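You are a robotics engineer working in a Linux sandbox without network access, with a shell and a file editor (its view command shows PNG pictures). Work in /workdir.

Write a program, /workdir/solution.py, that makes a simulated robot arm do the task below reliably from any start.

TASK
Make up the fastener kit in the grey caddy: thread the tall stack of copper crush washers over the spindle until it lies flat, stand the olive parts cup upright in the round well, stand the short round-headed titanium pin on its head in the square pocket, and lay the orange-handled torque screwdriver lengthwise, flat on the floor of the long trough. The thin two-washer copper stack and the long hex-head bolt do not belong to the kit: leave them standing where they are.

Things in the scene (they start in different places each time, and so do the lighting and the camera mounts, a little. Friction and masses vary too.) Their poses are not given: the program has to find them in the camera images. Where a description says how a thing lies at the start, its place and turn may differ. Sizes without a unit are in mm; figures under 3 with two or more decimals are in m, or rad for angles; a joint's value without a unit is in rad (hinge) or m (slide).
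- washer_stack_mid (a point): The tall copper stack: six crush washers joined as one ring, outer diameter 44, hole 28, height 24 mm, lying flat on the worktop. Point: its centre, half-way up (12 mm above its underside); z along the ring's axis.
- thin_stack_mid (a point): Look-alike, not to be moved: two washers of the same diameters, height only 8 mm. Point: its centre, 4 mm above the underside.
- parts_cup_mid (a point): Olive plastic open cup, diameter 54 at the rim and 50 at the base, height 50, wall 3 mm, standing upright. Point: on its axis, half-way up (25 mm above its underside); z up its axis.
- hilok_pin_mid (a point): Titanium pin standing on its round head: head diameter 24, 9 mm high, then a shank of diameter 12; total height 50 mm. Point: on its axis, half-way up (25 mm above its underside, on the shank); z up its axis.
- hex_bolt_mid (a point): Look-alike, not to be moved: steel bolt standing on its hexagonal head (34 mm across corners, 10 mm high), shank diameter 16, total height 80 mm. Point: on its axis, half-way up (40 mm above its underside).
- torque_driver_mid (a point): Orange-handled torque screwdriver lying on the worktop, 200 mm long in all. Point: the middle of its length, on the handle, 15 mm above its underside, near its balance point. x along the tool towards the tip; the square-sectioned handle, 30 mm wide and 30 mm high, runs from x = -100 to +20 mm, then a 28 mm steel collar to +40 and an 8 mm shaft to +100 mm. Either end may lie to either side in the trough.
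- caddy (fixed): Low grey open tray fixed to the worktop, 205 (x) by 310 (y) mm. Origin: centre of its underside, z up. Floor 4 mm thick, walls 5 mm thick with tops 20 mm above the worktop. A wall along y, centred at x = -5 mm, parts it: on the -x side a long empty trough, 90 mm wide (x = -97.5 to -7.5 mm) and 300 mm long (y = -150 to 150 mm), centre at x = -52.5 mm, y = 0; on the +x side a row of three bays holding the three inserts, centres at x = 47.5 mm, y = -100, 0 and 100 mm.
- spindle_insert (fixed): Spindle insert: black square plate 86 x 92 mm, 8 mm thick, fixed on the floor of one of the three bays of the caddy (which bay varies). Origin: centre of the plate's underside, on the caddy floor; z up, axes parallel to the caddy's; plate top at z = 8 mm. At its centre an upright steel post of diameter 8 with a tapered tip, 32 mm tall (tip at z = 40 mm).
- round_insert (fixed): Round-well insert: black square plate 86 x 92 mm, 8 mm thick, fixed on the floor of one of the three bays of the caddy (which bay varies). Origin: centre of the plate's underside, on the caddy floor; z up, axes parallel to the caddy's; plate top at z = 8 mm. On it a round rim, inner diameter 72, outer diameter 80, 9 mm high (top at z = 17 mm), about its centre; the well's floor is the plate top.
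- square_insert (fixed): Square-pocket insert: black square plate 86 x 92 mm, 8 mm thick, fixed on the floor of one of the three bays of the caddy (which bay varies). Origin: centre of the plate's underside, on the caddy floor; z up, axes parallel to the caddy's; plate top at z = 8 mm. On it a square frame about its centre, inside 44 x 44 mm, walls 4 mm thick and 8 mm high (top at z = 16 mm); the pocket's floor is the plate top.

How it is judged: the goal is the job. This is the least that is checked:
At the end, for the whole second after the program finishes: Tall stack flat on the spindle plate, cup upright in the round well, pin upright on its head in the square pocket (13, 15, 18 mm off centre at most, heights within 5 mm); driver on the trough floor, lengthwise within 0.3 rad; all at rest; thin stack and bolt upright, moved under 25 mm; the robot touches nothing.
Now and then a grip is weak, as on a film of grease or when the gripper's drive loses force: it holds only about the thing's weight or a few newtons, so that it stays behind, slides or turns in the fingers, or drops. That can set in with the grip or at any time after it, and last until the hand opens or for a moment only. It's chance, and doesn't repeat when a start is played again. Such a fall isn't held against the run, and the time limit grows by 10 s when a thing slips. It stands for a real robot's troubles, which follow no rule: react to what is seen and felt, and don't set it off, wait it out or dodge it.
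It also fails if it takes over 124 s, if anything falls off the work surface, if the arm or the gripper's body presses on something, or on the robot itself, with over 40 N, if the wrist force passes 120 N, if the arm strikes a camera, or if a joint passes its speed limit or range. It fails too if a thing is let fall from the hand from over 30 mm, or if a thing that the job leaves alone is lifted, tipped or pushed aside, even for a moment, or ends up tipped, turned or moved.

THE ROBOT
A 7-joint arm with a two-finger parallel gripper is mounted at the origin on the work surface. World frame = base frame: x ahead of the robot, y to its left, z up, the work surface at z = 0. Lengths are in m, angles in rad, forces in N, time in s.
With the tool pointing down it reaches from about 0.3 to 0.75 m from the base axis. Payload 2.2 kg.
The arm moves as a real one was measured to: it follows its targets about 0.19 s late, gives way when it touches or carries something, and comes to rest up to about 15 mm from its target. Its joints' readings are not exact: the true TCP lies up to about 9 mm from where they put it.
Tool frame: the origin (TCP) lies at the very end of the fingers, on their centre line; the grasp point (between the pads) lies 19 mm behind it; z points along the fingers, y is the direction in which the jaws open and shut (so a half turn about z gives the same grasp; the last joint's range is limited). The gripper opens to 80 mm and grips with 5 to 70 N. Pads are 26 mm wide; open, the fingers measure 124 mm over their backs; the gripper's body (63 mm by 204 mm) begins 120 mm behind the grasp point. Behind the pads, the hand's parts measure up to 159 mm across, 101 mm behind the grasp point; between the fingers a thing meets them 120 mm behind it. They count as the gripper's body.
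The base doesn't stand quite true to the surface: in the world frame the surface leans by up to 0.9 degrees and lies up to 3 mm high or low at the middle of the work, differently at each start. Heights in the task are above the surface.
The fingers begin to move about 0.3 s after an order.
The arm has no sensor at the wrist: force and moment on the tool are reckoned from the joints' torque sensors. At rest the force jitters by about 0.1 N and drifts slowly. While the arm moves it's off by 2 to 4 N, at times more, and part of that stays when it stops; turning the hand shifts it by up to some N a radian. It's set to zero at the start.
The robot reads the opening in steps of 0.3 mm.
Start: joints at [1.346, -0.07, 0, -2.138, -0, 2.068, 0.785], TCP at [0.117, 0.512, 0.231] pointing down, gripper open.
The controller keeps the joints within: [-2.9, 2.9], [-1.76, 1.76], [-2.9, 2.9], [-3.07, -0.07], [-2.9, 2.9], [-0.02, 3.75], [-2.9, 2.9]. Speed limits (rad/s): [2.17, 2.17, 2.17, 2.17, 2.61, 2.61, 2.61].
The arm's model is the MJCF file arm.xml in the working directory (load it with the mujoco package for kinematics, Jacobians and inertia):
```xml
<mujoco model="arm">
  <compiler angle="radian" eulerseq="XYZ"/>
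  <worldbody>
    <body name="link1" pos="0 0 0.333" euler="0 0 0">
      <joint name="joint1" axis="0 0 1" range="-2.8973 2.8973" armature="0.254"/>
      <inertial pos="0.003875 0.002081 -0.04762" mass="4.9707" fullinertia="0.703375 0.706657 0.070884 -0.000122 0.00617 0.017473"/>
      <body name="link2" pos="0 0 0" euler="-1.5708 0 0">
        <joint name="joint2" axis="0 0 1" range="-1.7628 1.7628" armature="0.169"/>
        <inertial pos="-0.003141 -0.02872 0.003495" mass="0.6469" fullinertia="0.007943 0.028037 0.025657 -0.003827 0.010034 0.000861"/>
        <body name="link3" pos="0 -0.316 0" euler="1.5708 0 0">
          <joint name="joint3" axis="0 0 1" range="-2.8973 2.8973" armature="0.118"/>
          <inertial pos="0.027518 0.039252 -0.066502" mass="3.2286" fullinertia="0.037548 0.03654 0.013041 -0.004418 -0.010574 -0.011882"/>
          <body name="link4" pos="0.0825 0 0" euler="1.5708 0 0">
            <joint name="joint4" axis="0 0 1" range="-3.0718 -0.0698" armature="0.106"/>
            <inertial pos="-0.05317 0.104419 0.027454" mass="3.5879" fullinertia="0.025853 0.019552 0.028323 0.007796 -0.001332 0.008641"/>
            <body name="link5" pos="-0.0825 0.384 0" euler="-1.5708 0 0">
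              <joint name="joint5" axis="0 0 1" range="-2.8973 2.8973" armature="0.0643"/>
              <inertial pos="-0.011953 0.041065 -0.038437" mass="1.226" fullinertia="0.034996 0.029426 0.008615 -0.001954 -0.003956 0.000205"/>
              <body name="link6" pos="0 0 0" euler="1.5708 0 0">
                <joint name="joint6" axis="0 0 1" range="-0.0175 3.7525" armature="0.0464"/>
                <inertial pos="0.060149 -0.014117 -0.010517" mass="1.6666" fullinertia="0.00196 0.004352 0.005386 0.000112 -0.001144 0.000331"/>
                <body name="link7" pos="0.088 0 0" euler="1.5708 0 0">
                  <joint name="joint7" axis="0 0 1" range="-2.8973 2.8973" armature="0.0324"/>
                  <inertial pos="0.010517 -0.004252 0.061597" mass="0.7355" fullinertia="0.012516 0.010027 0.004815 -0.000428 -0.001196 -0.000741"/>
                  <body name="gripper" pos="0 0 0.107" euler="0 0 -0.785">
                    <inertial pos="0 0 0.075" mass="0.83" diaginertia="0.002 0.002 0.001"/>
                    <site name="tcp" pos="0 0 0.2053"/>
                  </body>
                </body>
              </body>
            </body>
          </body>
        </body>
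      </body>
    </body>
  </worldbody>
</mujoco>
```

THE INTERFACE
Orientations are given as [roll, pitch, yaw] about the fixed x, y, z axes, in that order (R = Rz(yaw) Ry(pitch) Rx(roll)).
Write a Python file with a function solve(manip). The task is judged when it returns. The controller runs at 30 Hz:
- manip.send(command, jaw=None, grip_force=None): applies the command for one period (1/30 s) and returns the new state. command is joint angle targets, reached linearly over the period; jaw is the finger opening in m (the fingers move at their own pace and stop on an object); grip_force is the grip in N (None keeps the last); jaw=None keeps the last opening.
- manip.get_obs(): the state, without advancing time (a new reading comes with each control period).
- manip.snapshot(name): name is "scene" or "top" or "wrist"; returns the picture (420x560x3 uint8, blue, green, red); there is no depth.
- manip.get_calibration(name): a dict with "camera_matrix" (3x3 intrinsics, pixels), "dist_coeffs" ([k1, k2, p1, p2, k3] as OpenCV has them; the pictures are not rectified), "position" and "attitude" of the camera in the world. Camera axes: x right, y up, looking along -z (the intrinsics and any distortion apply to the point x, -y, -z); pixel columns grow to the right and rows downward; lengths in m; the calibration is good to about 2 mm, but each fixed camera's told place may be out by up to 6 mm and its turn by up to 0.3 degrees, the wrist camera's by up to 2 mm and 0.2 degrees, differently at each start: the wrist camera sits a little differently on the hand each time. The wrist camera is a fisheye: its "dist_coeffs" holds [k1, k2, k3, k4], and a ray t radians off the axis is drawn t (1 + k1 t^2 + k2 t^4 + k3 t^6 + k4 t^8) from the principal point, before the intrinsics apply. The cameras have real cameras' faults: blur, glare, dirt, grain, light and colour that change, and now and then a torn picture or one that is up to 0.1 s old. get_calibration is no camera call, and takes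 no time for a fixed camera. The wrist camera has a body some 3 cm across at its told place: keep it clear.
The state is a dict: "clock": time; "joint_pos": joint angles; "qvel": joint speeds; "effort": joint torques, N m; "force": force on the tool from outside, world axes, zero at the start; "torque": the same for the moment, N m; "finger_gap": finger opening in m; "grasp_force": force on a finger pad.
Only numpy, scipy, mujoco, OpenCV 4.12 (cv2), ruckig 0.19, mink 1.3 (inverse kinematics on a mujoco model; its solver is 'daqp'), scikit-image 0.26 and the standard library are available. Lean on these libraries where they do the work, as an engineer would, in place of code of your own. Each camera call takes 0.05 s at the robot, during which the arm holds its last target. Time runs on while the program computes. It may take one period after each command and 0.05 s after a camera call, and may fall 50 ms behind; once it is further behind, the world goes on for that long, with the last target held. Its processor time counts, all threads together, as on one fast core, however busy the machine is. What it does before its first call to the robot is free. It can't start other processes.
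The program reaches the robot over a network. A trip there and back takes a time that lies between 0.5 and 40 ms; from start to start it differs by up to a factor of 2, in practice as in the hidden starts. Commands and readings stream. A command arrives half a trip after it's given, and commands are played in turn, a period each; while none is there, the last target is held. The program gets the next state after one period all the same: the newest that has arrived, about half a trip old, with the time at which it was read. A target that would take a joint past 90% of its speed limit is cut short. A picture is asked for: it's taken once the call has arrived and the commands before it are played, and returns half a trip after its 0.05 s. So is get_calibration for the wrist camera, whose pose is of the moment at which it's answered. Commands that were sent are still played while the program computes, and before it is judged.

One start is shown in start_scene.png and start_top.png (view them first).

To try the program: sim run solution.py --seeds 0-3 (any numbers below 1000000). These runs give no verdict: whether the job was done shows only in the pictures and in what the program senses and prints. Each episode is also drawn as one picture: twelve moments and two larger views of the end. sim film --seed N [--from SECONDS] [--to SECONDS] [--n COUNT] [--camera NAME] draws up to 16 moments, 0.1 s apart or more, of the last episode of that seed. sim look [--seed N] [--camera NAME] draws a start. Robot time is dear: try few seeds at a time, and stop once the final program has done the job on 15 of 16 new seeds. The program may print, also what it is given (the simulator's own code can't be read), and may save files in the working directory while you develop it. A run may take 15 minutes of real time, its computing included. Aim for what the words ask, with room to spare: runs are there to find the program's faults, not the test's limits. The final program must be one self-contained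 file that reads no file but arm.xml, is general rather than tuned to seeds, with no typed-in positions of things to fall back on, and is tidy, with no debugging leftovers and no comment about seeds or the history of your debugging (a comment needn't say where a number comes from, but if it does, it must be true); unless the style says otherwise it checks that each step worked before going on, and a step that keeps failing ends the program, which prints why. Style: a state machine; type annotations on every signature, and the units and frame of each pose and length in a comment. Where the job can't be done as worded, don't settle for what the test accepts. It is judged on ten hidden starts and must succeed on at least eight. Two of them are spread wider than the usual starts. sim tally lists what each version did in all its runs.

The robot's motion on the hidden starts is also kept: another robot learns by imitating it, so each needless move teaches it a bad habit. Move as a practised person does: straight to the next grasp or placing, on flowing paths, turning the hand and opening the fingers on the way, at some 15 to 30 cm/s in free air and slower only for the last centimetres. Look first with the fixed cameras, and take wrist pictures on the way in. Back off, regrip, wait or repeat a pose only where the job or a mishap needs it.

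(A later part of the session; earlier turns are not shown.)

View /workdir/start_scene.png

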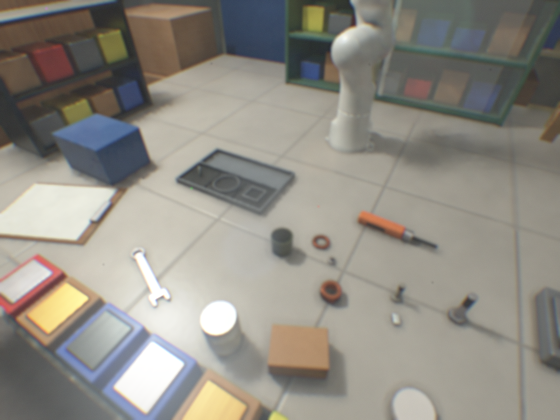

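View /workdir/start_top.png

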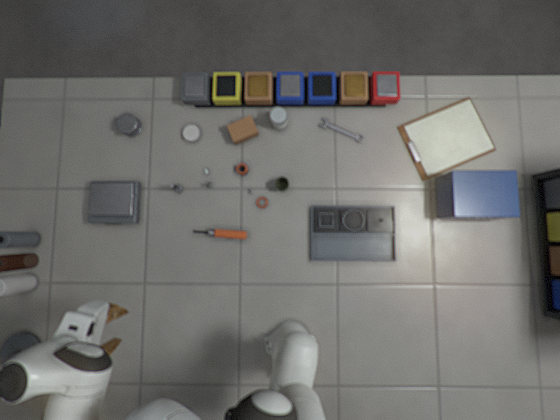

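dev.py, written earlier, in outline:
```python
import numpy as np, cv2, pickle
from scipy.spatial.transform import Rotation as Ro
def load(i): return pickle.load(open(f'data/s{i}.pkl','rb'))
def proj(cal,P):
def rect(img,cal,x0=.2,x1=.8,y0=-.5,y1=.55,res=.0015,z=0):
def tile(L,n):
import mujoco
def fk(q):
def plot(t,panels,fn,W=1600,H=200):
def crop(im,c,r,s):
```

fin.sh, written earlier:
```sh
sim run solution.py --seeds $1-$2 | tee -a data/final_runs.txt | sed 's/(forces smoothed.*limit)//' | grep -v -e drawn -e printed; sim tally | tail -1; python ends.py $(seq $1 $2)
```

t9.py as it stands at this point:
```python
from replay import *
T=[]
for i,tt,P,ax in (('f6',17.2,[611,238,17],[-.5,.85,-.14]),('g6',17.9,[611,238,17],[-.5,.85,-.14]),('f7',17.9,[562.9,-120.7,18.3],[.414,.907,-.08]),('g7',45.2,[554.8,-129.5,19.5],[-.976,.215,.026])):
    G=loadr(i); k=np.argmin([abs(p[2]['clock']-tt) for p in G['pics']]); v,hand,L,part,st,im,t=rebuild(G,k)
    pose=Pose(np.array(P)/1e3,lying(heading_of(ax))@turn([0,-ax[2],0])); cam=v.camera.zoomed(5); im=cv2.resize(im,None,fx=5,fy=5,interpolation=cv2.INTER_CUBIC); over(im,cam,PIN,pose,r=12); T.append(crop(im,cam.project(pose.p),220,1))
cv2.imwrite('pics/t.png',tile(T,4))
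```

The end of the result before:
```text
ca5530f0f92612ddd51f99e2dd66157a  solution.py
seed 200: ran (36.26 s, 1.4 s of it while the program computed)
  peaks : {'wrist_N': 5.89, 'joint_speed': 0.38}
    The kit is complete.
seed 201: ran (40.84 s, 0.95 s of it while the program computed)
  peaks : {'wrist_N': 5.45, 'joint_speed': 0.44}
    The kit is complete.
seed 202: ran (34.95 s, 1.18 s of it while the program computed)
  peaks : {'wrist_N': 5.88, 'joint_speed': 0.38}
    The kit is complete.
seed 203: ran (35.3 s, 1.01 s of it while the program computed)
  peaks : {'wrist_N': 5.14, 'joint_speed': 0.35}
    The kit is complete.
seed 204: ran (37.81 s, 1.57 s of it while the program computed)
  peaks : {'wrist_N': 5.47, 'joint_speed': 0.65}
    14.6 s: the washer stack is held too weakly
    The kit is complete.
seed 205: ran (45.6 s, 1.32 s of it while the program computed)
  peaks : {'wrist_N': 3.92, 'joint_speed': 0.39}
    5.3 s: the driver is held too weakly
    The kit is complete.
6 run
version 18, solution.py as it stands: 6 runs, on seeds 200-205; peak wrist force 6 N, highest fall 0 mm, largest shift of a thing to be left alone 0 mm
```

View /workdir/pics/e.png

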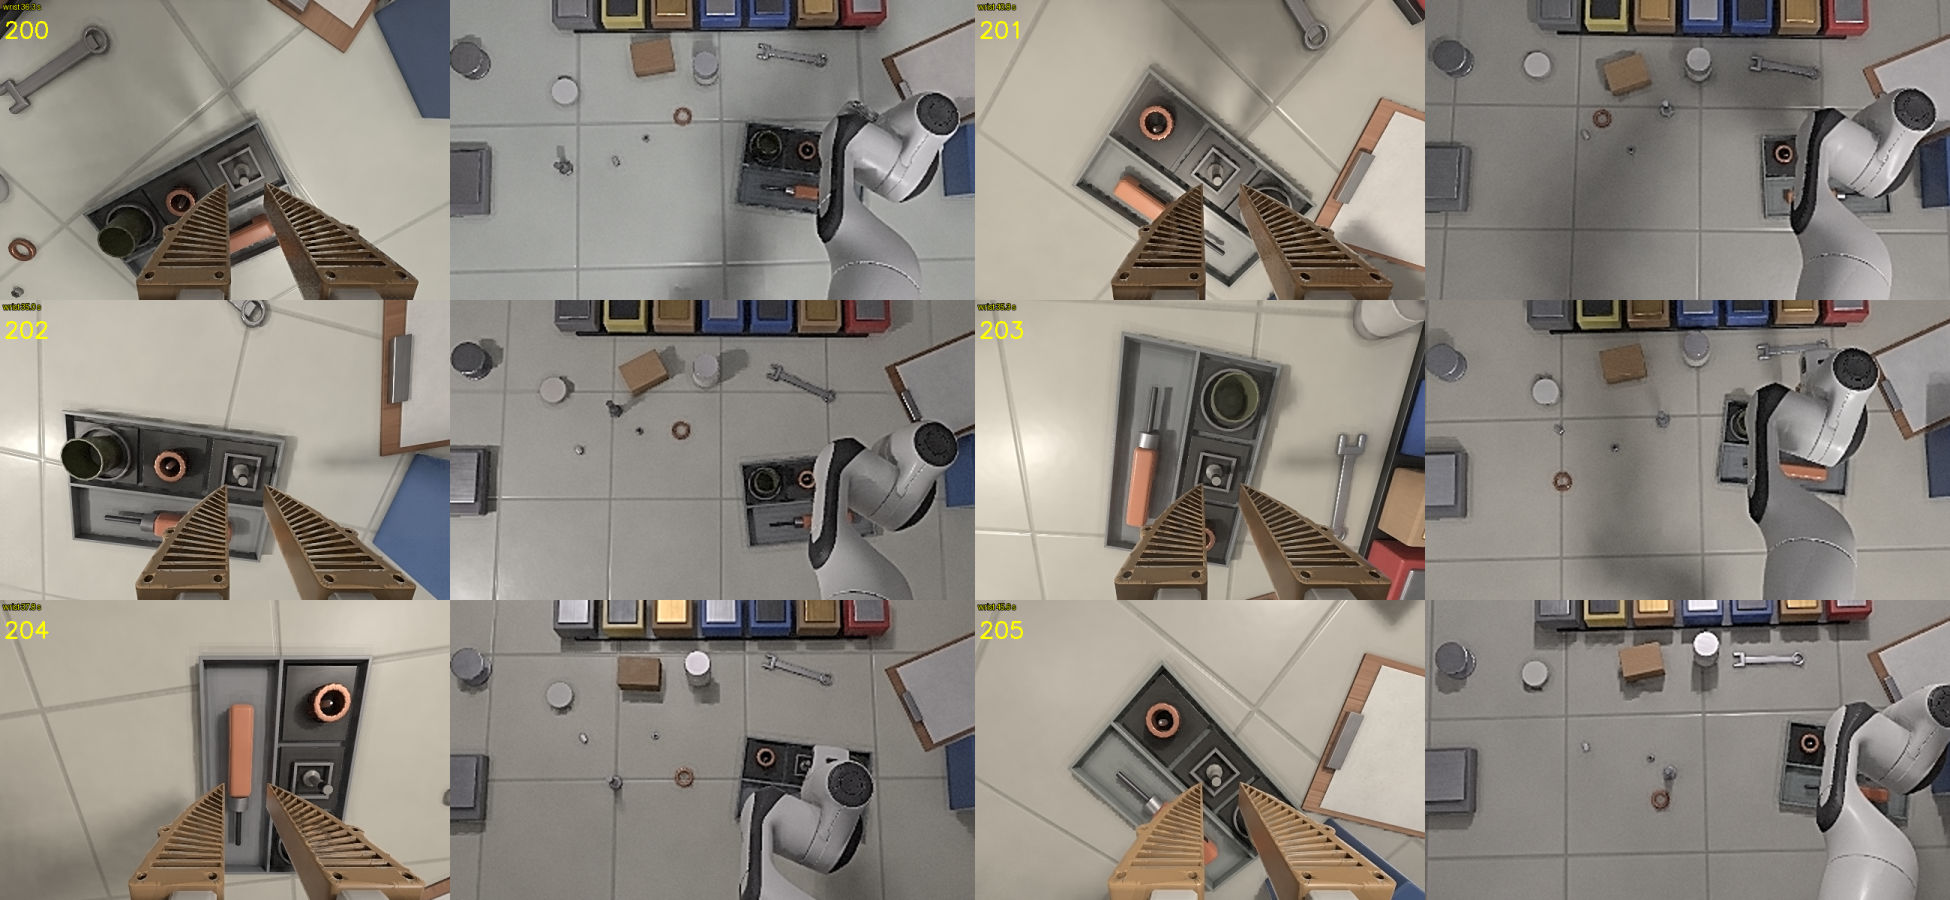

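```bash
cd /workdir && bash fin.sh 206 210
```

View /workdir/pics/e.png

```text
seed 206: ran (41.69 s, 0.96 s of it while the program computed)
  peaks : {'wrist_N': 5.54, 'joint_speed': 0.38}
    32.2 s: the pin is held too weakly
    The kit is complete.
seed 207: ran (34.14 s, 1.12 s of it while the program computed)
  peaks : {'wrist_N': 6.87, 'joint_speed': 0.53}
    The kit is complete.
seed 208: ran (33.62 s, 1.12 s of it while the program computed)
  peaks : {'wrist_N': 6.08, 'joint_speed': 0.5}
    The kit is complete.
seed 209: ran (37.19 s, 0.83 s of it while the program computed)
  peaks : {'wrist_N': 9.15, 'joint_speed': 0.3}
    The kit is complete.
seed 210: ran (34.56 s, 0.95 s of it while the program computed)
  peaks : {'wrist_N': 4.58, 'joint_speed': 0.35}
    The kit is complete.
5 run
version 18, solution.py as it stands: 11 runs, on seeds 200-210; peak wrist force 9 N, highest fall 3 mm, largest shift of a thing to be left alone 0 mm
```

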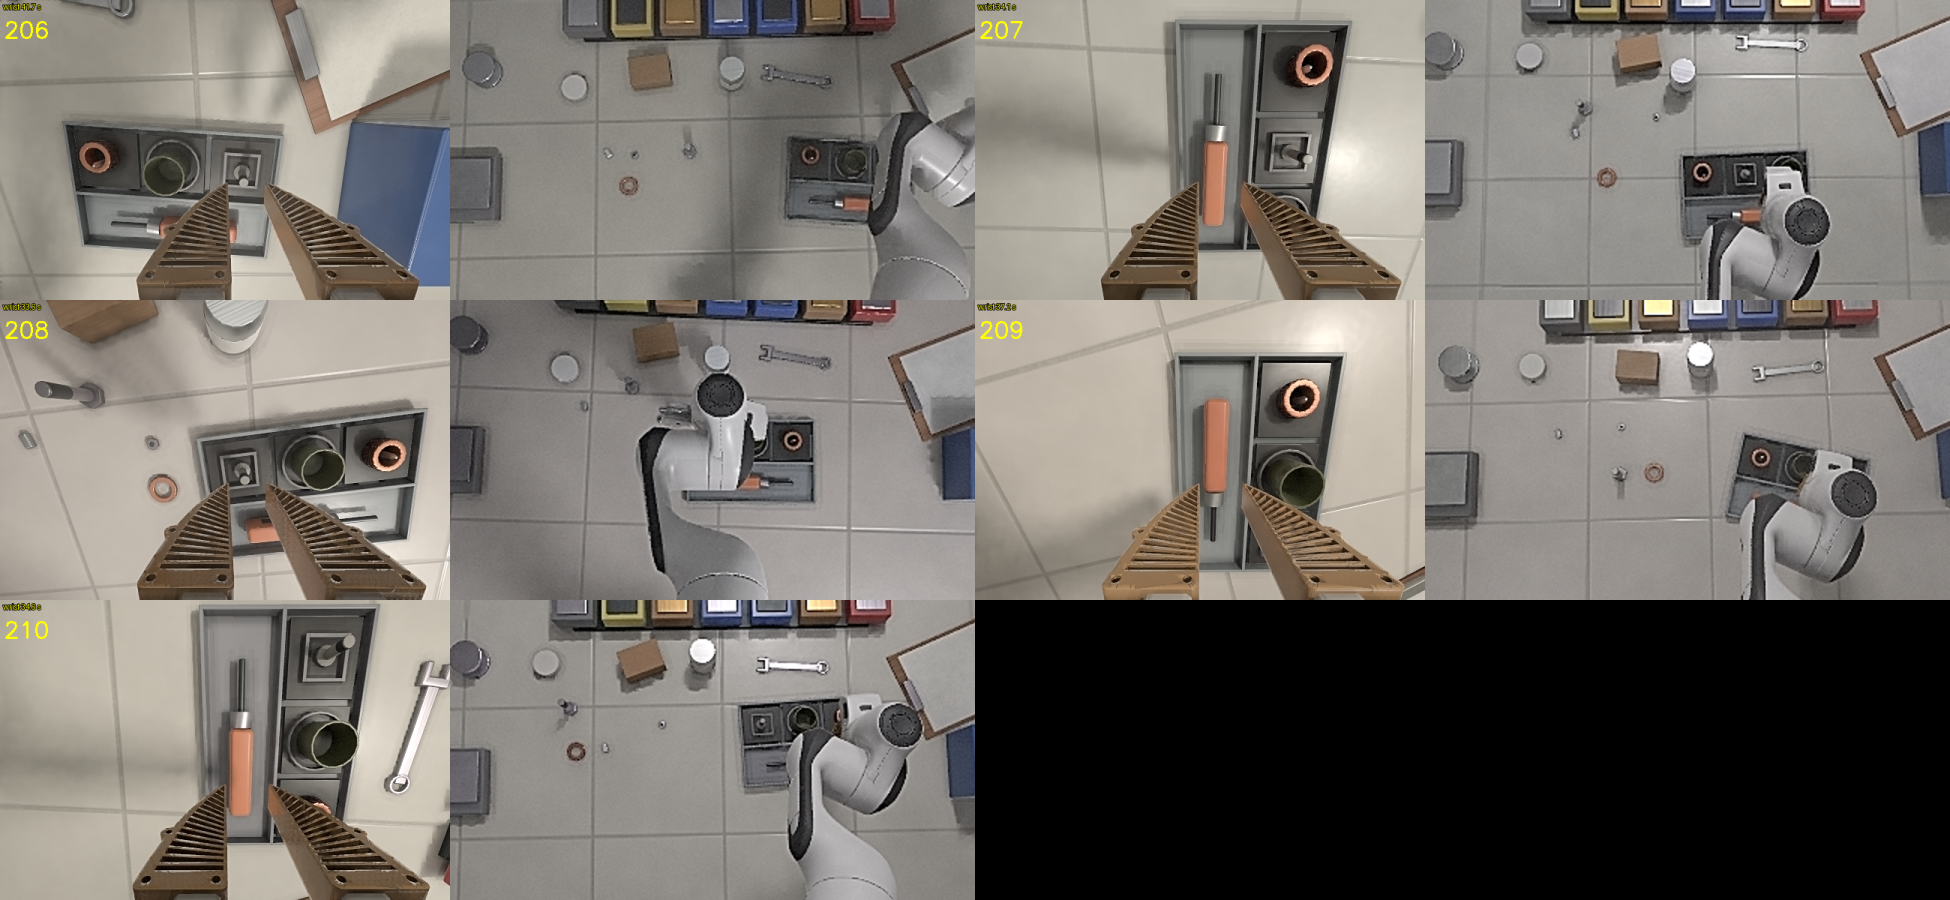

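```bash
cd /workdir && bash fin.sh 211 215; python - <<'E'
from dev import *; import subprocess
T=[]
for s in range(200,216):
    im=cv2.imread(subprocess.check_output(f'sim film --seed {s} --from 0 --to 200 --n 2 --camera scene',shell=True,text=True).split()[1])[:,600:]
    x=cv2.resize(im[130:300,140:380],None,fx=2,fy=2,interpolation=cv2.INTER_CUBIC); cv2.putText(x,str(s),(5,30),0,1,(0,255,255),2); T.append(x)
cv2.imwrite('pics/t.png',tile(T,4))
E
md5sum solution.py
```

View /workdir/pics/e.png

View /workdir/pics/t.png

```text
seed 211: ran (37.13 s, 1.02 s of it while the program computed)
  peaks : {'wrist_N': 6.29, 'joint_speed': 0.54}
    21.4 s: the driver is held too weakly
    The kit is complete.
seed 212: ran (34.93 s, 0.98 s of it while the program computed)
  peaks : {'wrist_N': 5.43, 'joint_speed': 0.43}
    The kit is complete.
seed 213: ran (38.26 s, 0.95 s of it while the program computed)
  peaks : {'wrist_N': 11.22, 'joint_speed': 0.41}
    The kit is complete.
seed 214: ran (35.59 s, 1.17 s of it while the program computed)
  peaks : {'wrist_N': 6.34, 'joint_speed': 0.58}
    The kit is complete.
seed 215: ran (38.83 s, 0.9 s of it while the program computed)
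  peaks : {'wrist_N': 5.61, 'joint_speed': 0.39}
    The kit is complete.
5 run
version 18, solution.py as it stands: 16 runs, on seeds 200-215; peak wrist force 11 N, highest fall 3 mm, largest shift of a thing to be left alone 0 mm
ca5530f0f92612ddd51f99e2dd66157a  solution.py
```

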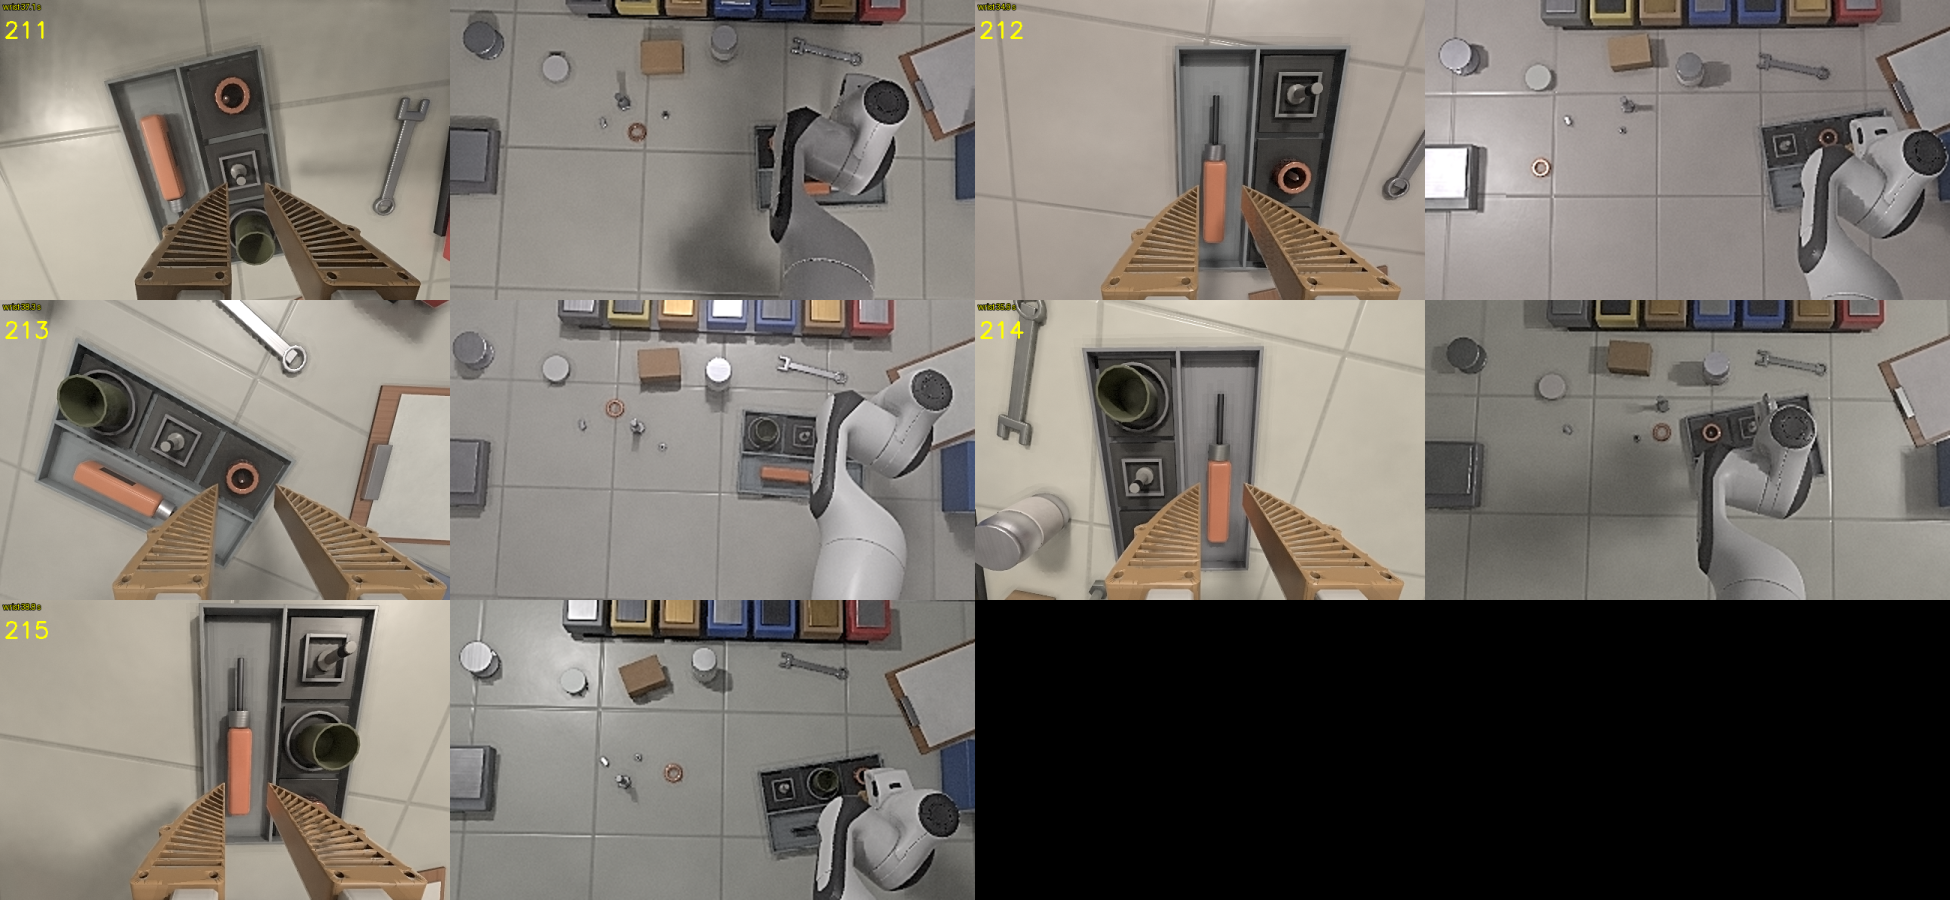

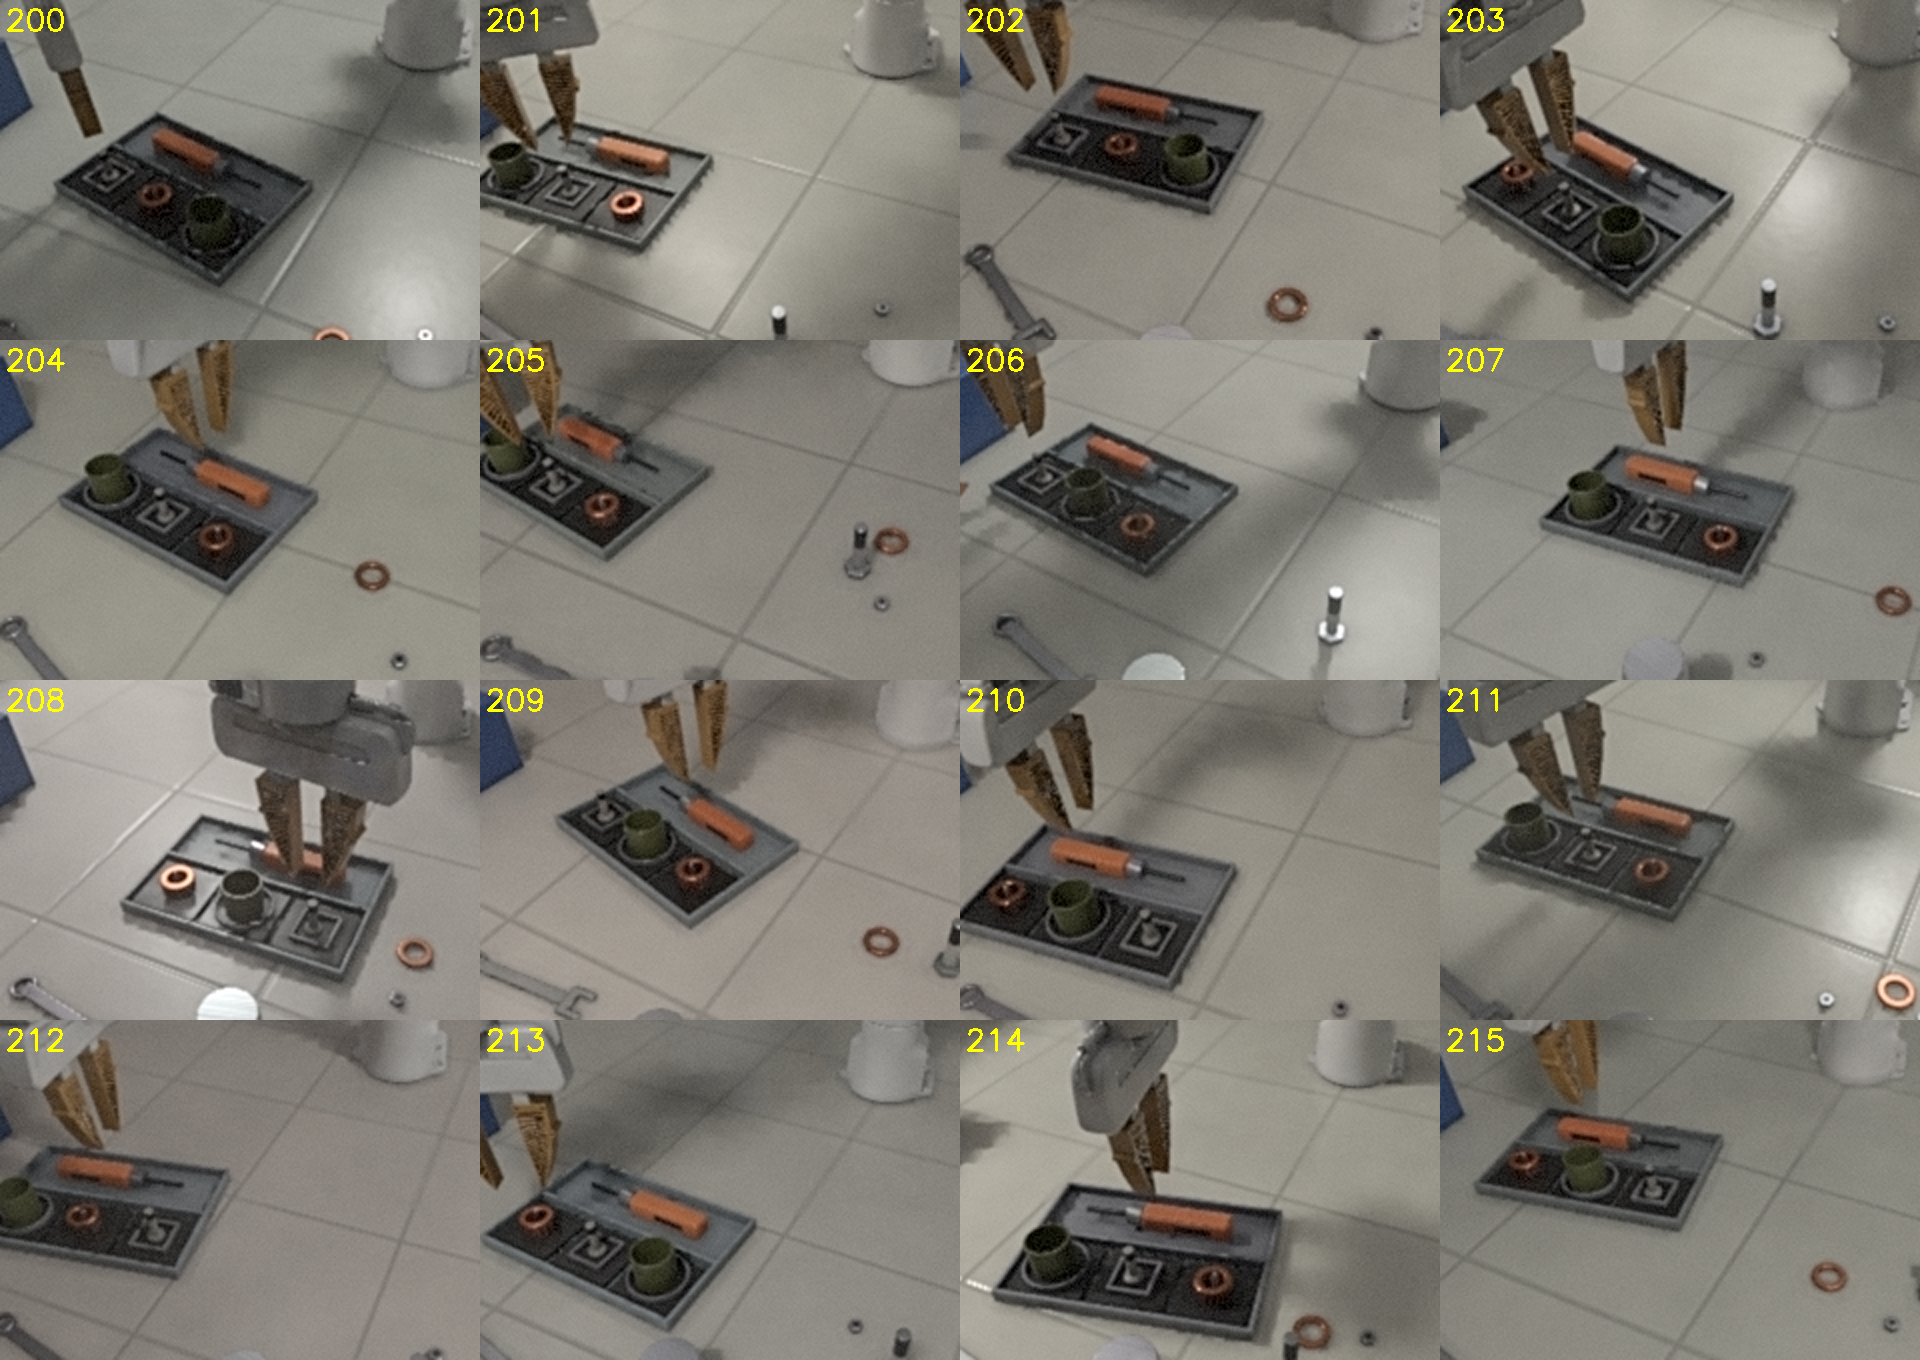

